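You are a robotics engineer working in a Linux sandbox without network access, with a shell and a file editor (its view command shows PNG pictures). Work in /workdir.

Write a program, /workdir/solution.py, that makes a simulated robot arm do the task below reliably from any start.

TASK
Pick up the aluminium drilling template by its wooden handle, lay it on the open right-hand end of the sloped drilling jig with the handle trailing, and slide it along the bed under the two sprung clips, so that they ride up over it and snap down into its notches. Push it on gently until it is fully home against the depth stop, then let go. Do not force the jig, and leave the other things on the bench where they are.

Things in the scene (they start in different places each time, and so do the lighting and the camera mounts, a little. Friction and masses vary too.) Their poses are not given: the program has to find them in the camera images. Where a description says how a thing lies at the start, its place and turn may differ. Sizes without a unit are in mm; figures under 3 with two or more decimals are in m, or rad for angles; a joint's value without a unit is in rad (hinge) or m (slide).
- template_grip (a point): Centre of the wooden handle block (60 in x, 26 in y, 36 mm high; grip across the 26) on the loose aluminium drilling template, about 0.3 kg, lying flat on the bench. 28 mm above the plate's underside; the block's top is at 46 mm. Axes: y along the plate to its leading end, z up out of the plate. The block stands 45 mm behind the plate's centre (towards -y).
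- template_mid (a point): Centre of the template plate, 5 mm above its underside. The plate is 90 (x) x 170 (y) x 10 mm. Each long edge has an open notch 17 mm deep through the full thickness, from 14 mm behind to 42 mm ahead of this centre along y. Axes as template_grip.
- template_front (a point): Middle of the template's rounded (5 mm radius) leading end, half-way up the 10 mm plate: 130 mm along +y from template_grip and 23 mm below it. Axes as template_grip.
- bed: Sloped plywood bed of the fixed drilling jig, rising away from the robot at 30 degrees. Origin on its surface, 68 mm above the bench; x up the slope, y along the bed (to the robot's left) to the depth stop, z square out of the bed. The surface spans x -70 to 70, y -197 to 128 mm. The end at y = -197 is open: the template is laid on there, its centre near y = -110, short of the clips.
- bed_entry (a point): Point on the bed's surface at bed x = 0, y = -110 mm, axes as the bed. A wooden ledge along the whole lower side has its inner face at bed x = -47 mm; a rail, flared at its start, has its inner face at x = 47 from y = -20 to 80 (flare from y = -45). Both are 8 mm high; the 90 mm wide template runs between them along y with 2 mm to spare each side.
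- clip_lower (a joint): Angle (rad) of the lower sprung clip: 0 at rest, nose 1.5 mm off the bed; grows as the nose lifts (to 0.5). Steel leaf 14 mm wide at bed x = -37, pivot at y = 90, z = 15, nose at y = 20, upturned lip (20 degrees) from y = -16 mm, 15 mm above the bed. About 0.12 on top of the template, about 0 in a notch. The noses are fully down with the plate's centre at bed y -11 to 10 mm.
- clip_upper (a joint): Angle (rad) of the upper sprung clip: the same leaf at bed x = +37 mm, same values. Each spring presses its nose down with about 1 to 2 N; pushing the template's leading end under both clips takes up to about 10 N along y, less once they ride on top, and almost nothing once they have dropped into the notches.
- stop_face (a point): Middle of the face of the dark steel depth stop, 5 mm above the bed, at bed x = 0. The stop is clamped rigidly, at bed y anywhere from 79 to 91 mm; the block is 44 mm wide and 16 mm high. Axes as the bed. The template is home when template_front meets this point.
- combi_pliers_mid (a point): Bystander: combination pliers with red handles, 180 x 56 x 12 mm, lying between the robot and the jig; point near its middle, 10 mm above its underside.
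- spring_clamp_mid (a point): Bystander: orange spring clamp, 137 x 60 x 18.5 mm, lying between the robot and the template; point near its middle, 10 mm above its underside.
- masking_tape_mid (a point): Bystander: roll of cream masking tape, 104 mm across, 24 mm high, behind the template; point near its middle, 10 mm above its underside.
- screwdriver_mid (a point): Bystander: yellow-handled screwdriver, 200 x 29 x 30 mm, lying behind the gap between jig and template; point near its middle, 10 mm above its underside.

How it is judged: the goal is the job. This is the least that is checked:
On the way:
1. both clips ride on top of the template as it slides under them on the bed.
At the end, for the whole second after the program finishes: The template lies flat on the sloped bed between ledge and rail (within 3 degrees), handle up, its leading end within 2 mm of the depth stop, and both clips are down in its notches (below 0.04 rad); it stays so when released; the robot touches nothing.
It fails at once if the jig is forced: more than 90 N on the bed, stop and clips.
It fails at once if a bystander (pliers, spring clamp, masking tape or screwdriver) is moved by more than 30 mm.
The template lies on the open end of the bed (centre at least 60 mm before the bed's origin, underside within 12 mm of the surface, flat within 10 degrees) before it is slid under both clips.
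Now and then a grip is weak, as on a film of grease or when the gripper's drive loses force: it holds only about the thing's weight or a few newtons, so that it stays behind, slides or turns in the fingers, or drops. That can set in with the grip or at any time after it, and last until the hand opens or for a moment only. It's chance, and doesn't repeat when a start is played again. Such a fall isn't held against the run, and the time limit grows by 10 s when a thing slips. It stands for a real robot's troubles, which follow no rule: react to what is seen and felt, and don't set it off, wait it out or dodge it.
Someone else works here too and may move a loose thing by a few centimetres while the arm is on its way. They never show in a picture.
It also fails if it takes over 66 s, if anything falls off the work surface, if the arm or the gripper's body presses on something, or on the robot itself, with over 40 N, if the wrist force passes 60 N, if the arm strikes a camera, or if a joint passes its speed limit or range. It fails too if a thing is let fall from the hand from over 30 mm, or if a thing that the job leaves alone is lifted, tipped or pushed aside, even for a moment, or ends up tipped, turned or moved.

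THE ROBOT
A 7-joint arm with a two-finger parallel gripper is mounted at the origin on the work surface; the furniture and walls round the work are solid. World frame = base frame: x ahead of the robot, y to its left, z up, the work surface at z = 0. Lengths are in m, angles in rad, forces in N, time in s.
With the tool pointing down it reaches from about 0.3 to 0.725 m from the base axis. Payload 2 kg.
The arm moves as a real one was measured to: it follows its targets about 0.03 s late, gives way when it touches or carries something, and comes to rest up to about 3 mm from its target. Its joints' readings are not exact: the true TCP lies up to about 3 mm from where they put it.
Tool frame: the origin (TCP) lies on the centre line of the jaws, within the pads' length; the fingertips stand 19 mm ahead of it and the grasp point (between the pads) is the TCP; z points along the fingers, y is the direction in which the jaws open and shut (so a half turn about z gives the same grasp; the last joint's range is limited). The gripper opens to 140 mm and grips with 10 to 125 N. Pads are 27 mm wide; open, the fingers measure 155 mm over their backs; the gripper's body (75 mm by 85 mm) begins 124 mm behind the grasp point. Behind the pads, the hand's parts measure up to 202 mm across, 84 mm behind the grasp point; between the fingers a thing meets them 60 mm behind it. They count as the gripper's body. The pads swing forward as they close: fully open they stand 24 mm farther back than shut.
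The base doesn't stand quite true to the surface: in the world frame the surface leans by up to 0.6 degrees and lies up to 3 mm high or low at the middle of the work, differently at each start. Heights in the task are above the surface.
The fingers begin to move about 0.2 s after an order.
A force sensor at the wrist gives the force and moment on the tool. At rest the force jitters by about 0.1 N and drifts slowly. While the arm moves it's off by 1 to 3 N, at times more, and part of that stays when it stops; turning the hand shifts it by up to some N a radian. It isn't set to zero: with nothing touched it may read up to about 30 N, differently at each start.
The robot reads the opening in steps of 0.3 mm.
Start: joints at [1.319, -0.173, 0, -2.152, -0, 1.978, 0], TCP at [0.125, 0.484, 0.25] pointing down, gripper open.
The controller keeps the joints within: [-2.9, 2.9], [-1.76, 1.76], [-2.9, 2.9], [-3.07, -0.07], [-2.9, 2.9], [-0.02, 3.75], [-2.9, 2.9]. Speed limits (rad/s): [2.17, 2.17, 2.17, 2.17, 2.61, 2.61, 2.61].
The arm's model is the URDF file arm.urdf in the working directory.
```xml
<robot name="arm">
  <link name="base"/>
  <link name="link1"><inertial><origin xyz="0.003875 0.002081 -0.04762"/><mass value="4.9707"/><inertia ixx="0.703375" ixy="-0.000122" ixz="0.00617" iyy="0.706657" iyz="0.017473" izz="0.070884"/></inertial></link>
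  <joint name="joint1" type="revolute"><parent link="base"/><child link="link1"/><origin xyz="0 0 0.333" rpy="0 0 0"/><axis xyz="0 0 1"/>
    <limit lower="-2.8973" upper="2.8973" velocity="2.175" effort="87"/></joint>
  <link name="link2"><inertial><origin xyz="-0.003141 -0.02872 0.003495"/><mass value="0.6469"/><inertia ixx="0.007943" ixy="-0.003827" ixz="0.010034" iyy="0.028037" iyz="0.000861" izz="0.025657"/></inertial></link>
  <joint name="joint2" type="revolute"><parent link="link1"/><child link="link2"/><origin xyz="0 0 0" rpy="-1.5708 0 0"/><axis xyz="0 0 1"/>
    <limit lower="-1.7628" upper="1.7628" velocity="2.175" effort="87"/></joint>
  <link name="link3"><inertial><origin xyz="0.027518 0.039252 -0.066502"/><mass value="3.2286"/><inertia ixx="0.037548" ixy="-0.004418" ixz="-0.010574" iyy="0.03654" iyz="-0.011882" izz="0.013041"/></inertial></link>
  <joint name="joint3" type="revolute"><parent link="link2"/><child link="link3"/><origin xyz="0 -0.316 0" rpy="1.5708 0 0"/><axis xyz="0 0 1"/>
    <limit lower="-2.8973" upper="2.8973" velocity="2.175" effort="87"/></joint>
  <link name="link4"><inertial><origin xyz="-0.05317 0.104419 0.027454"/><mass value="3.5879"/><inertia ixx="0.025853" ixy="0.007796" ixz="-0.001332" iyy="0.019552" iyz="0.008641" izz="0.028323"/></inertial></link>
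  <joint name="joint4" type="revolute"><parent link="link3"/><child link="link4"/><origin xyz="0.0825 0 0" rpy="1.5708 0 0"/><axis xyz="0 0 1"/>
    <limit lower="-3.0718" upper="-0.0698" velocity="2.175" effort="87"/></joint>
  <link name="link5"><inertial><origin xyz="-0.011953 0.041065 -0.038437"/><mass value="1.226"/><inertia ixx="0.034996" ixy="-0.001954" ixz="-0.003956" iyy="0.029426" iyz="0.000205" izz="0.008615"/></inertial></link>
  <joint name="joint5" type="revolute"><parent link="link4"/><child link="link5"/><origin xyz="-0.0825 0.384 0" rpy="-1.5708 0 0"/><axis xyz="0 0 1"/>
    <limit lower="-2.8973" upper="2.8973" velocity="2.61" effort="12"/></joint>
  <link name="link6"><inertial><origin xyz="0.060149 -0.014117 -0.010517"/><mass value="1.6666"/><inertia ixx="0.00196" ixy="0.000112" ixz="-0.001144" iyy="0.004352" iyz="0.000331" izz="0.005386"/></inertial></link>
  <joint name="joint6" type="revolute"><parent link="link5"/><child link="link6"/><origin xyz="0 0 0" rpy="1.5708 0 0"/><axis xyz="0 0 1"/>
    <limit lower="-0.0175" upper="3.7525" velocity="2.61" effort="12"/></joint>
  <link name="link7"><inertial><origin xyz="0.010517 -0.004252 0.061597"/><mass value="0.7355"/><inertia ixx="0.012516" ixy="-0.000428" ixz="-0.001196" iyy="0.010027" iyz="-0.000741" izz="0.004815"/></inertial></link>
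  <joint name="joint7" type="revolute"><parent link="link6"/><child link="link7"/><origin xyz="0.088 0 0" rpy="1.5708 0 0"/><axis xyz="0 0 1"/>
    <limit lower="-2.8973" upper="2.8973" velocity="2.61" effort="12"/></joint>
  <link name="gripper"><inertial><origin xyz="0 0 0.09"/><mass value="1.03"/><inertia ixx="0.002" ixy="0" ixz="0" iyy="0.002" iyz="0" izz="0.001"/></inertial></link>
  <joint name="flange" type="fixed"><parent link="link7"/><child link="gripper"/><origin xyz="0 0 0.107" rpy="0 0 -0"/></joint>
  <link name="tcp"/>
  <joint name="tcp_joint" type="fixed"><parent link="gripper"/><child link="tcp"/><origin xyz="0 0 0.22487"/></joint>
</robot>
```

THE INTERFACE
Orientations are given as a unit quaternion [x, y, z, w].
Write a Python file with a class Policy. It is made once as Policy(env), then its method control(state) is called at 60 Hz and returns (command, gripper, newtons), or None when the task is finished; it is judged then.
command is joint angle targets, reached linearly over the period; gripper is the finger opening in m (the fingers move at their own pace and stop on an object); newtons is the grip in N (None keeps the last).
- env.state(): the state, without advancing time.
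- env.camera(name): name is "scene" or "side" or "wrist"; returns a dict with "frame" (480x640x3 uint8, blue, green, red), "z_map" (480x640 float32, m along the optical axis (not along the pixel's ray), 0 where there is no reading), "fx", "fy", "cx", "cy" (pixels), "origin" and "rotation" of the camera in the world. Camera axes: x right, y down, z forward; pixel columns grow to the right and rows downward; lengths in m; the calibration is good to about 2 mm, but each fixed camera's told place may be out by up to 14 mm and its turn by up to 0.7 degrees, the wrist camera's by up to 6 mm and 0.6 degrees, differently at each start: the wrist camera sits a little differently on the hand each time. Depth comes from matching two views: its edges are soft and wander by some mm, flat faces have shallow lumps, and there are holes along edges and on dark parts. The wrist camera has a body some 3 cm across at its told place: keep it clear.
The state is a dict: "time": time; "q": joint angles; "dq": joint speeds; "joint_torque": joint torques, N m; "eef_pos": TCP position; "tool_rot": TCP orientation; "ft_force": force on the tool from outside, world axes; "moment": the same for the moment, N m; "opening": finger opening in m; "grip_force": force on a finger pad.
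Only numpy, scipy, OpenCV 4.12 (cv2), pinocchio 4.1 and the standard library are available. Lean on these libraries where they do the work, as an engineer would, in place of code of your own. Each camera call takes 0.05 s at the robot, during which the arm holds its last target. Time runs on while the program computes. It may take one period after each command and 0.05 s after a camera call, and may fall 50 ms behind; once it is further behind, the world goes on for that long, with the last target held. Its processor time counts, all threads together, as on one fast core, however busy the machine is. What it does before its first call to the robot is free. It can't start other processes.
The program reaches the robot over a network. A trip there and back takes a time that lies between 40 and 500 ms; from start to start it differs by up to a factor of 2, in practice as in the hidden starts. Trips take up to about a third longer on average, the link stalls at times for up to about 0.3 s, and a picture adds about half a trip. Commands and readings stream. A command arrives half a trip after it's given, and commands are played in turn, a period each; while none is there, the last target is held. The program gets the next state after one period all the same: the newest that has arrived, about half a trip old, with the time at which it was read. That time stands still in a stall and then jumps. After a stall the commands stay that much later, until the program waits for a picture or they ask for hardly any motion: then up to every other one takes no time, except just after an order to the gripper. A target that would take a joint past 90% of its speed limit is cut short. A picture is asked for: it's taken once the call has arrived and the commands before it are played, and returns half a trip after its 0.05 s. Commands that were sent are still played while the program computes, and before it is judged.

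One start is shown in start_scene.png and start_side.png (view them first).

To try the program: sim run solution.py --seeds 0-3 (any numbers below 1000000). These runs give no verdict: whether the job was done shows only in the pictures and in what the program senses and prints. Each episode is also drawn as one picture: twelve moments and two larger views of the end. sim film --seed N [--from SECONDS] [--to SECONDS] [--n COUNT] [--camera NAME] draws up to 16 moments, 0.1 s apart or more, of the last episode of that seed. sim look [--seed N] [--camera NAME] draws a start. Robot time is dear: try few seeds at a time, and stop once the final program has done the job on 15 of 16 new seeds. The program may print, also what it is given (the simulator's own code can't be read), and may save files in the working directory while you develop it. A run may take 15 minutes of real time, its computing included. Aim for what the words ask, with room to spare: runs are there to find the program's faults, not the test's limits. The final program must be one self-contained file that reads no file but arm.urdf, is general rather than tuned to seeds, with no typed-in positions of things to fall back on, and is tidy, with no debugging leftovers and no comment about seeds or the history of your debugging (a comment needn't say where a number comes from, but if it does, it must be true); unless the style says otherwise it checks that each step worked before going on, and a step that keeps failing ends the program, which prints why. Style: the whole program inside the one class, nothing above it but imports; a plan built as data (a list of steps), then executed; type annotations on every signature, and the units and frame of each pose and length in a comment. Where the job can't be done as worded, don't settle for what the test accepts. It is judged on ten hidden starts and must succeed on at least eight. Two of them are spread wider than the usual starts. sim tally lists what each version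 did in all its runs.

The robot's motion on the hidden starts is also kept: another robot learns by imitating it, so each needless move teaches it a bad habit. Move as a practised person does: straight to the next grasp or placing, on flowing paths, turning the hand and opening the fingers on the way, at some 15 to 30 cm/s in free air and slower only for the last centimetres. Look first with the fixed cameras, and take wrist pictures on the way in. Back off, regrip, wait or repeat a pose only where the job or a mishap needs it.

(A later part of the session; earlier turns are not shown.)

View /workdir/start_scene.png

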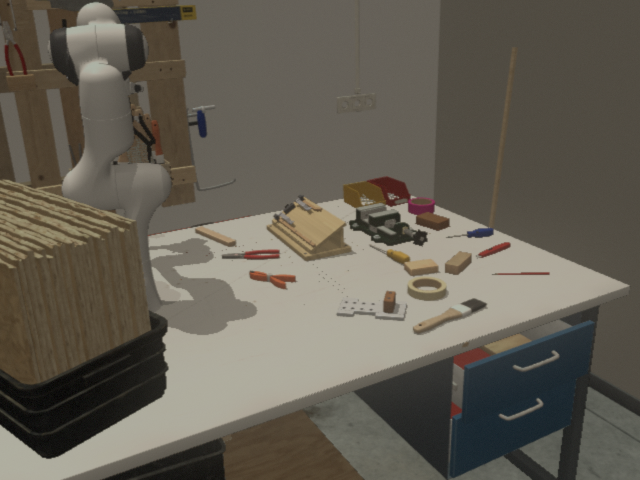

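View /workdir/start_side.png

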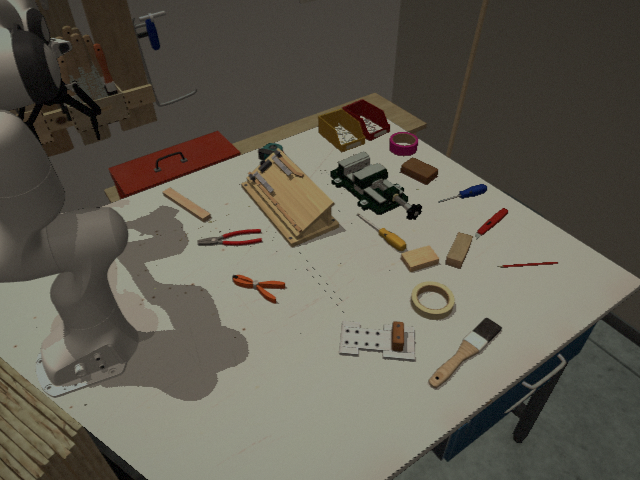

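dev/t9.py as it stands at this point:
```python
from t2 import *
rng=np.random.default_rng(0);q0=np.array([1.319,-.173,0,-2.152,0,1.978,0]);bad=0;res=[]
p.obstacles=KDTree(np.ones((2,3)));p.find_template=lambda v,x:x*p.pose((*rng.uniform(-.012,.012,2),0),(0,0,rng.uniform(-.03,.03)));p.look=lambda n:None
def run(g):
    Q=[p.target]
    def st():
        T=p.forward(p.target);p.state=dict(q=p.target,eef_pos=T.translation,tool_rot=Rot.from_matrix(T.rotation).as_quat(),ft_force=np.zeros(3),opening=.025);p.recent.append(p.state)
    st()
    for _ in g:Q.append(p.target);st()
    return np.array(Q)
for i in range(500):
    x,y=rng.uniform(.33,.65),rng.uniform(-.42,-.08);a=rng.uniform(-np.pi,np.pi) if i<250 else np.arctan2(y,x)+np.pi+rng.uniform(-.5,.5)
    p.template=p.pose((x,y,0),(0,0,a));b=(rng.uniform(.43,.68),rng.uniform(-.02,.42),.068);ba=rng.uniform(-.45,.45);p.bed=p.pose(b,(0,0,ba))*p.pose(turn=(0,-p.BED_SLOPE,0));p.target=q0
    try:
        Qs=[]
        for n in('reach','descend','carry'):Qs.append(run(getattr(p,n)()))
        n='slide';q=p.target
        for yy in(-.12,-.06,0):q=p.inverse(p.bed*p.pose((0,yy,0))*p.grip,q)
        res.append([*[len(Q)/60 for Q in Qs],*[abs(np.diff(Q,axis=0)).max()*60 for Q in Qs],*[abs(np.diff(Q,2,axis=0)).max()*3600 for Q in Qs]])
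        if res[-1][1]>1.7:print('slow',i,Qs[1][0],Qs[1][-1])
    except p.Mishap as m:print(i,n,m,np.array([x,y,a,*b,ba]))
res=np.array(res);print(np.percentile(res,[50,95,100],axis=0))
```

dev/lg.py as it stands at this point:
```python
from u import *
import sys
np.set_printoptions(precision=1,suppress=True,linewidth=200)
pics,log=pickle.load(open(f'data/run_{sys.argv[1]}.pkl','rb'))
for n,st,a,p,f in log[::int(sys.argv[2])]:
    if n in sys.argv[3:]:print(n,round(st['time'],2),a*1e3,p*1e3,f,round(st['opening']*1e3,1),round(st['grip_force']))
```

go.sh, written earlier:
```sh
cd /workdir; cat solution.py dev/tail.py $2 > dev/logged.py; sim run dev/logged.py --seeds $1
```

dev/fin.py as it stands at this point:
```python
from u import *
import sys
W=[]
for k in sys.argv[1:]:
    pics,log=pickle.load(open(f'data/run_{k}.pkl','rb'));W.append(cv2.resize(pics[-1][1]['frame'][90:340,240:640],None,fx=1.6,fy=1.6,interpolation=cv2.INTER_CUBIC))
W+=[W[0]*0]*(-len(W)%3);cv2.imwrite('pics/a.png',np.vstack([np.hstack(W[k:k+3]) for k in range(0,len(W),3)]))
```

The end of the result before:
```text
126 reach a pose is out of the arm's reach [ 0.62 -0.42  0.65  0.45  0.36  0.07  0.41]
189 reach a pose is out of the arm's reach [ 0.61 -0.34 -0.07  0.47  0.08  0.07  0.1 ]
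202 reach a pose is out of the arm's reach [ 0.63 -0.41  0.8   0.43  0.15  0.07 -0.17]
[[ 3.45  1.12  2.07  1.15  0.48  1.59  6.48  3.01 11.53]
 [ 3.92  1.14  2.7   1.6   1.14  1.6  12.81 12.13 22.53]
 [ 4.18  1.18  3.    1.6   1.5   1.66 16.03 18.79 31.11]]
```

```bash
cd /workdir; (cat dev/edh.py; cat <<'E'
R('''            if abs(joints[2] - seed[2]) < 0.2 and (not elbow or joints[5] < 2.75):''','''            calm = abs(joints[2] - seed[2]) < 0.2 and (not elbow or joints[5] < 2.75)
            stretched = joints[3] > -0.95
            if calm and not stretched:''')
open('solution.py','w').write(s)
E
) | python3 -; OMP_NUM_THREADS=1 python3 dev/t9.py
```

```text
126 reach the handle is out of the arm's reach [ 0.62 -0.42  0.65  0.45  0.36  0.07  0.41]
[[ 3.43  1.12  2.05  1.14  0.49  1.59  6.5   3.02 11.69]
 [ 3.95  1.15  2.7   1.6   1.36  1.6  12.49 12.15 23.23]
 [ 4.2   1.25  3.07  1.6   1.48  1.66 15.   17.42 32.06]]
```

```bash
cd /workdir; sim run solution.py --seeds 100-107
```

```text
seed 100: ran (14.63 s)
  peaks (forces smoothed over 0.04 s; joint_speed as a share of its limit): {'wrist_N': 10.83, 'joint_speed': 0.63}
  printed:
    Done: the template is home and released.
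seed 101: ran (15.27 s)
  peaks (forces smoothed over 0.04 s; joint_speed as a share of its limit): {'wrist_N': 11.43, 'joint_speed': 0.61}
  printed:
    Done: the template is home and released.
seed 102: ran (17.48 s)
  peaks (forces smoothed over 0.04 s; joint_speed as a share of its limit): {'wrist_N': 11.36, 'joint_speed': 0.55}; upsets: ['template was moved 26 mm at 3.3 s']
  printed:
    9.3 s, lay: the template did not come to lie on the bed
    Done: the template is home and released.
seed 103: ran (15.42 s)
  peaks (forces smoothed over 0.04 s; joint_speed as a share of its limit): {'wrist_N': 11.65, 'joint_speed': 0.38}; upsets: ['template was moved 18 mm at 3.7 s']
  printed:
    Done: the template is home and released.
seed 104: ran (14.32 s)
  peaks (forces smoothed over 0.04 s; joint_speed as a share of its limit): {'wrist_N': 11.37, 'joint_speed': 0.62}
  printed:
    Done: the template is home and released.
seed 105: ran (18.65 s)
  peaks (forces smoothed over 0.04 s; joint_speed as a share of its limit): {'wrist_N': 9.97, 'joint_speed': 0.57}; upsets: ['template was moved 29 mm at 3.5 s']
  printed:
    6.8 s, carry: the fingers are empty
    Done: the template is home and released.
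seed 106: ran (15.29 s)
  peaks (forces smoothed over 0.04 s; joint_speed as a share of its limit): {'wrist_N': 13.11, 'joint_speed': 0.48}
  printed:
    Done: the template is home and released.
seed 107: ran (15.57 s)
  peaks (forces smoothed over 0.04 s; joint_speed as a share of its limit): {'wrist_N': 10.92, 'joint_speed': 0.66}
  printed:
    Done: the template is home and released.
seed 100 drawn, picture: /workdir/pics/film_41_100.png
seed 101 drawn, picture: /workdir/pics/film_41_101.png
seed 102 drawn, picture: /workdir/pics/film_41_102.png
seed 103 drawn, picture: /workdir/pics/film_41_103.png
seed 104 drawn, picture: /workdir/pics/film_41_104.png
seed 105 drawn, picture: /workdir/pics/film_41_105.png
seed 106 drawn, picture: /workdir/pics/film_41_106.png
seed 107 drawn, picture: /workdir/pics/film_41_107.png
8 run
```

```bash
cd /workdir; cat > dev/ends.py <<'E'
import cv2,sys,numpy as np
W=[cv2.putText(cv2.imread(f)[675:1050],f[-7:-4],(5,25),0,.8,(0,0,255),2) for f in sys.argv[1:]]
W=[np.hstack([w[:,:600],w[:,780:1160]]) for w in W]
cv2.imwrite('pics/a.png',np.vstack([np.hstack(W[k:k+2]) for k in range(0,len(W),2)]))
E
python3 dev/ends.py pics/film_41_10?.png; sh dev/go.sh 102 | tee /tmp/o; k=$(grep -o 'run_[0-9.]*[0-9]' /tmp/o | cut -c5-); python3 dev/lg.py $k 3 lay | head -45
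```

View /workdir/pics/a.png

```text
seed 102: ran (17.28 s, 0.07 s of it while the program computed)
  peaks (forces smoothed over 0.04 s; joint_speed as a share of its limit): {'wrist_N': 11.9, 'joint_speed': 0.55}; upsets: ['template was moved 26 mm at 3.3 s']
  printed:
    [survey 0.00] [ 514.39 -315.      0.  ] [ 0.   -0.   16.25] [reach 0.38] [ 482.39 -292.25   -6.98] [ 0.88  0.23 17.8 ] [descend 4.11] [close 5.60] [carry 6.18] [sight 7.68] grip [ 0.46 -0.19 -0.06] delay 0.15
    [lay 7.70] 9.0 s, lay: the template did not come to lie on the bed
    [carry 9.03] [sight 10.06] grip [ 2.   -0.1   2.98] delay 0.15
    [lay 10.07] [  -0.45 -118.54   -0.88] [-0.07  0.31  0.11] [-1.16 -0.77  4.7 ]
    [slide 11.80] [-1.15  3.58 -1.86] [-0.3   0.11 -0.01] [-0.16 -7.77  5.05]
    [release 14.52] [inspect 15.63] [-1.44  5.55 -0.07] [-0.02  0.04  0.38]
    Done: the template is home and released.
    data/run_0.9924.pkl
seed 102 drawn, picture: /workdir/pics/film_42_102.png
1 run
lay 7.92 [  32.  -175.5   40.7] [  31.9 -177.1   39.1] [-2.5  3.1 -0.8] 23.9 60
lay 7.97 [  31.8 -175.    40.7] [  32.  -176.7   39.5] [0.1 0.9 0.1] 23.9 60
lay 8.03 [  31.  -173.4   40.3] [  30.9 -176.2   39.4] [-1.1  1.1 -0.4] 23.9 60
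lay 8.07 [  29.4 -169.8   39.6] [  29.8 -175.9   39.1] [-1.5  1.  -0.8] 23.9 60
lay 8.12 [  26.9 -164.2   38.2] [  29.2 -175.7   39. ] [-1.6  0.7 -0.8] 23.9 60
lay 8.18 [  23.7 -157.3   36.4] [  28.7 -175.    38.8] [-1.1 -0.  -0.4] 23.9 60
lay 8.22 [  20.4 -150.3   34.1] [  27.9 -172.9   38.3] [-0.3 -0.8 -0.2] 23.9 60
lay 8.28 [  17.4 -143.8   31.6] [  26.2 -168.2   37.4] [ 0.2 -1.3  0.1] 24.5 44
lay 8.32 [  14.8 -138.3   29. ] [  22.6 -160.8   35.6] [-0.2 -0.6 -0.3] 23.4 65
lay 8.38 [  12.6 -133.8   26.3] [  18.2 -151.9   33.2] [-0.8  0.6  0.1] 23.4 65
lay 8.43 [  10.7 -130.    23.6] [  14.1 -143.3   30.6] [-1.2  2.4 -0.8] 23.4 65
lay 8.47 [   9.2 -127.1   20.9] [  10.7 -136.5   28.3] [-2.1  2.9 -0.8] 23.4 65
lay 8.53 [   8.  -124.8   18.3] [   8.3 -132.    26.3] [-2.4  2.5 -0.3] 23.4 65
lay 8.57 [   7.1 -123.1   15.8] [   6.7 -129.4   24.1] [-2.3  1.9 -0.2] 23.4 65
lay 8.62 [   6.4 -122.    13.4] [   5.6 -127.8   21.5] [-1.7  1.1  0.1] 23.4 65
lay 8.68 [   5.9 -121.2   11.2] [   4.5 -126.4   18.6] [-1.3  1.  -0.2] 23.4 65
lay 8.72 [   5.5 -120.8    9.3] [   3.5 -124.8   15.6] [-1.3  1.1 -0.3] 23.4 65
lay 8.78 [   5.3 -120.6    7.8] [   2.6 -123.3   12.8] [-1.3  1.  -0.7] 23.4 65
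lay 8.82 [   5.2 -120.5    6.7] [   2.  -122.1   10.5] [-1.4  1.4 -1.1] 23.4 65
lay 8.88 [   5.1 -120.5    6.1] [   1.7 -121.6    8.5] [-1.5  1.5 -0.8] 23.4 65
lay 8.93 [   5.1 -120.4    5.8] [   1.5 -121.6    7.1] [-1.5  1.3 -0.5] 23.4 65
lay 8.97 [   5.1 -120.4    5.7] [   1.6 -121.6    6. ] [-1.4  0.8 -0.4] 23.4 65
lay 10.07 [  22.9 -162.4   31.4] [  16.1 -162.6   24.3] [-4.4  2.2 -5.7] 23.4 65
lay 10.33 [  22.8 -162.1   31.4] [  21.4 -162.7   31.3] [-0.1  0.  -0.2] 23.4 65
lay 10.38 [  22.4 -161.2   31.3] [  20.3 -162.6   30.9] [-0.5 -0.  -0.7] 23.4 65
lay 10.43 [  21.4 -158.8   31.1] [  19.8 -162.6   30.6] [-0.7  0.1 -1. ] 23.4 65
lay 10.48 [  19.7 -154.7   30.7] [  19.9 -162.6   30.5] [-0.3  0.1 -0.6] 23.4 65
lay 10.53 [  17.4 -149.3   29.8] [  20.  -162.5   30.5] [ 0.  -0.4 -0.4] 23.4 65
lay 10.58 [  15.  -143.4   28.4] [  19.5 -161.6   30.2] [ 0.4 -1.2 -0.1] 23.4 65
lay 10.63 [  12.9 -138.    26.5] [  18.3 -158.8   29.5] [ 0.6 -1.9 -0.2] 23.4 65
lay 10.68 [  11.1 -133.4   24.2] [  16.3 -153.6   28.4] [ 0.7 -2.3 -0.2] 23.4 65
lay 10.73 [   9.7 -129.7   21.6] [  14.  -146.4   27. ] [ 0.9 -1.4 -0.5] 23.4 65
lay 10.78 [   8.6 -126.9   18.9] [  11.5 -138.7   25.3] [ 0.7  0.6 -0.7] 23.4 65
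lay 10.83 [   7.8 -124.9   16.1] [   9.  -132.2   23.3] [ 0.2  1.4 -0.4] 23.4 65
lay 10.88 [   7.1 -123.5   13.5] [   6.7 -128.    21. ] [-0.4  1.8  0.1] 23.4 65
lay 10.93 [   6.7 -122.6   11. ] [   4.9 -125.9   18.5] [-0.6  1.1 -0.4] 23.4 65
lay 10.98 [   6.4 -122.     8.8] [   3.6 -125.1   16.2] [-0.9  0.5 -0.3] 23.4 65
lay 11.03 [   6.1 -121.8    7. ] [   3.  -124.7   13.8] [-0.9  0.3  0.2] 23.4 65
lay 11.08 [   6.  -121.6    5.6] [   2.8 -124.2   11.2] [-0.6  0.2  0. ] 23.4 65
lay 11.13 [   5.9 -121.6    4.7] [   2.7 -123.5    8.7] [-0.2  0.3 -0.3] 23.4 65
lay 11.18 [   5.9 -121.6    4.1] [   2.4 -123.     6.4] [ 0.1  0.4 -0.6] 23.4 65
lay 11.23 [   5.8 -121.6    3.9] [   2.1 -122.7    4.6] [-0.3  0.5 -0.9] 23.4 65
lay 11.28 [   5.8 -121.6    3.9] [   1.9 -122.8    3.5] [-0.5  0.2 -1. ] 23.4 65
lay 11.33 [   5.5 -121.1    3.4] [   2.1 -122.9    3. ] [-0.4  0.1 -0.8] 23.4 65
lay 11.38 [   5.  -120.5    2.8] [   2.4 -122.9    3. ] [-0.2  0.1 -0.5] 23.4 65
```

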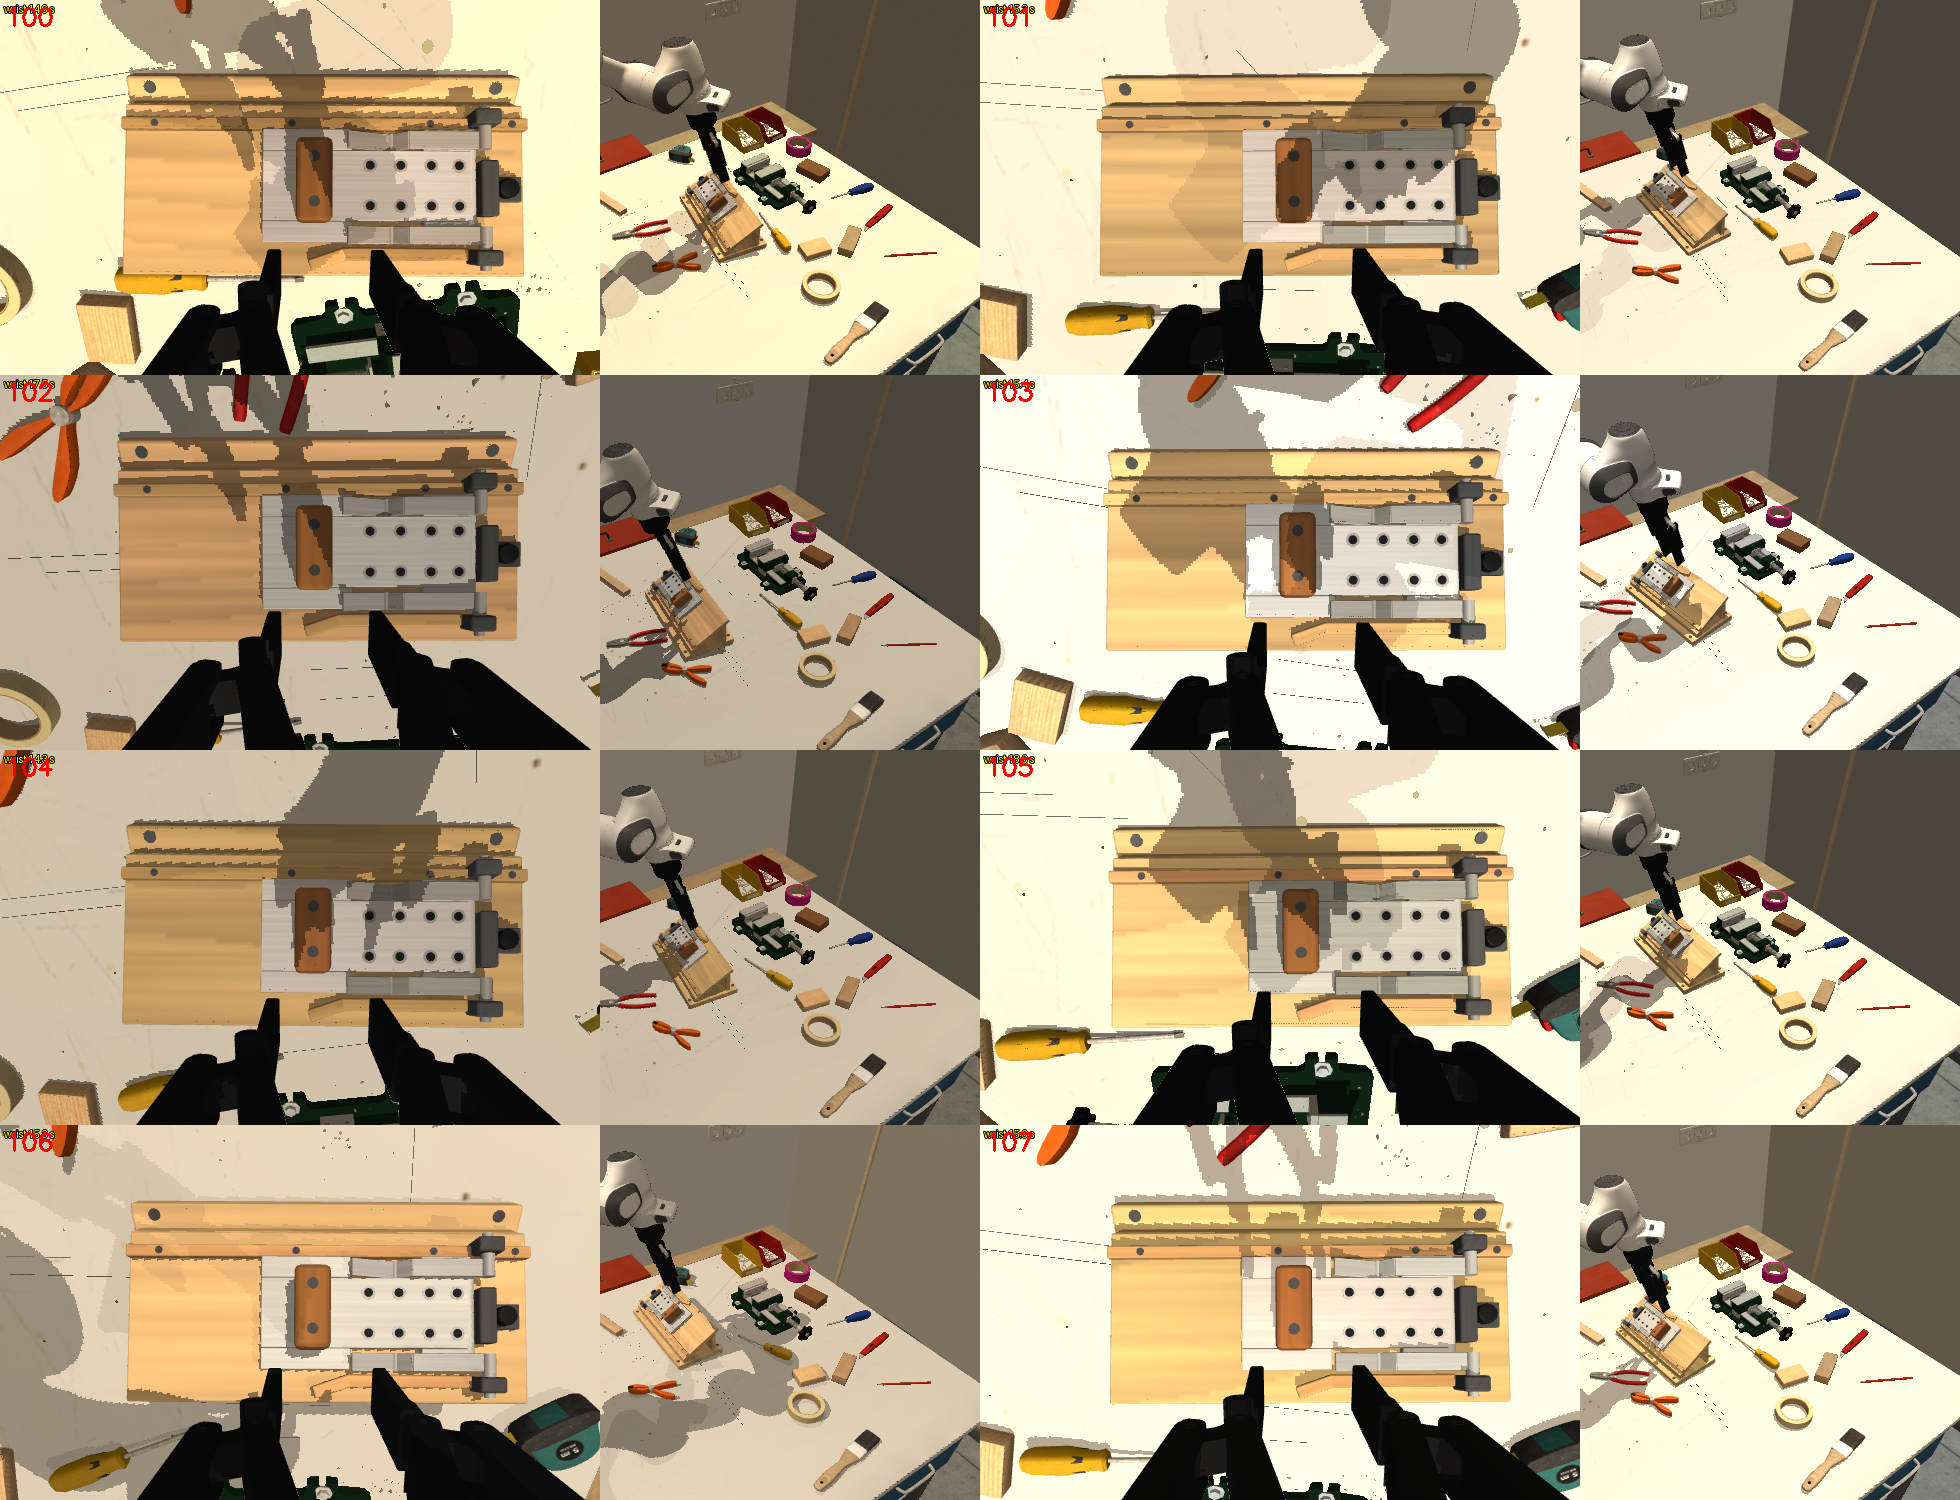

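```bash
cd /workdir; sim run solution.py --seeds 108-115 | tee /tmp/o; python3 dev/ends.py $(grep -o '/workdir/pics/film.*png' /tmp/o); sim tally
```

View /workdir/pics/a.png

```text
seed 108: ran (14.33 s)
  peaks (forces smoothed over 0.04 s; joint_speed as a share of its limit): {'wrist_N': 10.77, 'joint_speed': 0.4}; upsets: ['template was moved 27 mm at 2.9 s']
  printed:
    Done: the template is home and released.
seed 109: ran (18.33 s)
  peaks (forces smoothed over 0.04 s; joint_speed as a share of its limit): {'wrist_N': 11.55, 'joint_speed': 0.61}
  printed:
    6.0 s, carry: the fingers are empty
    Done: the template is home and released.
seed 110: ran (13.91 s)
  peaks (forces smoothed over 0.04 s; joint_speed as a share of its limit): {'wrist_N': 11.33, 'joint_speed': 0.58}
  printed:
    Done: the template is home and released.
seed 111: ran (16.04 s)
  peaks (forces smoothed over 0.04 s; joint_speed as a share of its limit): {'wrist_N': 12.82, 'joint_speed': 0.66}
  printed:
    Done: the template is home and released.
seed 112: ran (15.1 s)
  peaks (forces smoothed over 0.04 s; joint_speed as a share of its limit): {'wrist_N': 10.25, 'joint_speed': 0.66}
  printed:
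    Done: the template is home and released.
seed 113: ran (14.88 s)
  peaks (forces smoothed over 0.04 s; joint_speed as a share of its limit): {'wrist_N': 11.36, 'joint_speed': 0.6}
  printed:
    Done: the template is home and released.
seed 114: ran (15.35 s)
  peaks (forces smoothed over 0.04 s; joint_speed as a share of its limit): {'wrist_N': 12.72, 'joint_speed': 0.61}
  printed:
    Done: the template is home and released.
seed 115: ran (14.65 s)
  peaks (forces smoothed over 0.04 s; joint_speed as a share of its limit): {'wrist_N': 10.83, 'joint_speed': 0.66}
  printed:
    Done: the template is home and released.
seed 108 drawn, picture: /workdir/pics/film_50_108.png
seed 109 drawn, picture: /workdir/pics/film_50_109.png
seed 110 drawn, picture: /workdir/pics/film_50_110.png
seed 111 drawn, picture: /workdir/pics/film_50_111.png
seed 112 drawn, picture: /workdir/pics/film_50_112.png
seed 113 drawn, picture: /workdir/pics/film_50_113.png
seed 114 drawn, picture: /workdir/pics/film_50_114.png
seed 115 drawn, picture: /workdir/pics/film_50_115.png
8 run
version 1, dev/grab.py: 8 runs, on seeds 0-7; peak wrist force 0 N, highest fall 0 mm, largest shift of a thing to be left alone 0 mm
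version 2, dev/core.py: 3 runs, on seeds 0,4,6; peak wrist force 8 N, highest fall 0 mm, largest shift of a thing to be left alone 0 mm
version 3, dev/logged.py: 3 runs, on seeds 0-2; peak wrist force 12 N, highest fall 0 mm, largest shift of a thing to be left alone 0 mm
version 4, dev/logged.py: 1 runs, on seeds 0; peak wrist force 12 N, highest fall 0 mm, largest shift of a thing to be left alone 0 mm
version 5, dev/logged.py: 8 runs, on seeds 3-10; peak wrist force 14 N, highest fall 0 mm, largest shift of a thing to be left alone 0 mm
version 6, dev/logged.py: 7 runs, on seeds 4-10; peak wrist force 24 N, highest fall 54 mm, largest shift of a thing to be left alone 56 mm
version 7, dev/logged.py: 3 runs, on seeds 5-7; peak wrist force 13 N, highest fall 52 mm, largest shift of a thing to be left alone 61 mm
version 8, solution.py as it stands: 16 runs, on seeds 100-115; peak wrist force 13 N, highest fall 44 mm, largest shift of a thing to be left alone 0 mm
version 9, dev/logged.py: 1 runs, on seeds 102; peak wrist force 12 N, highest fall 0 mm, largest shift of a thing to be left alone 0 mm
```

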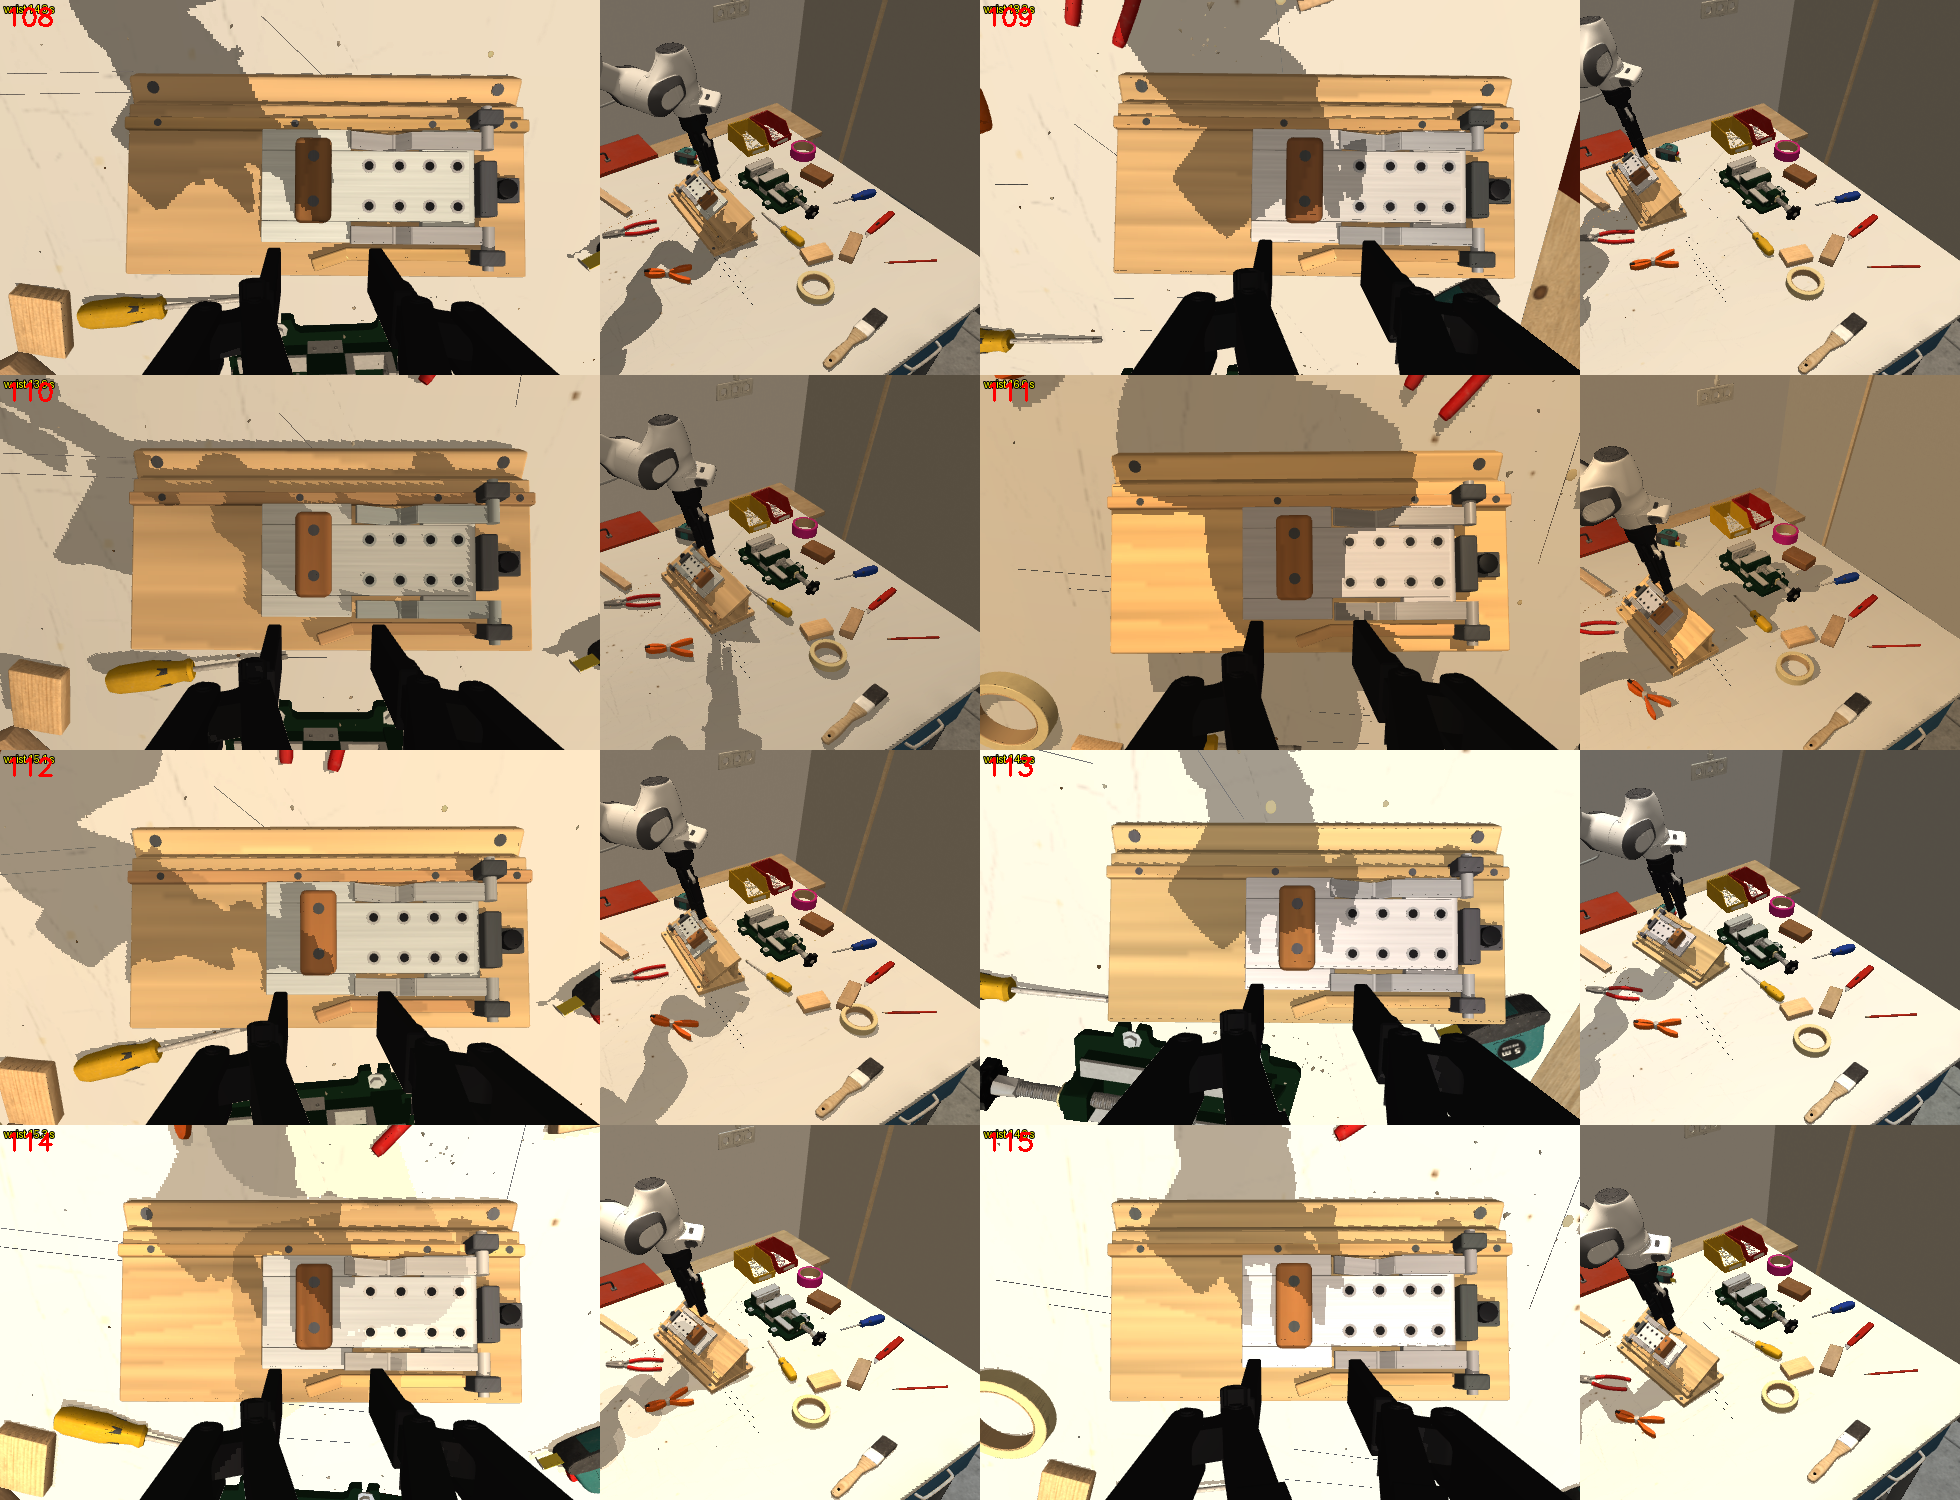

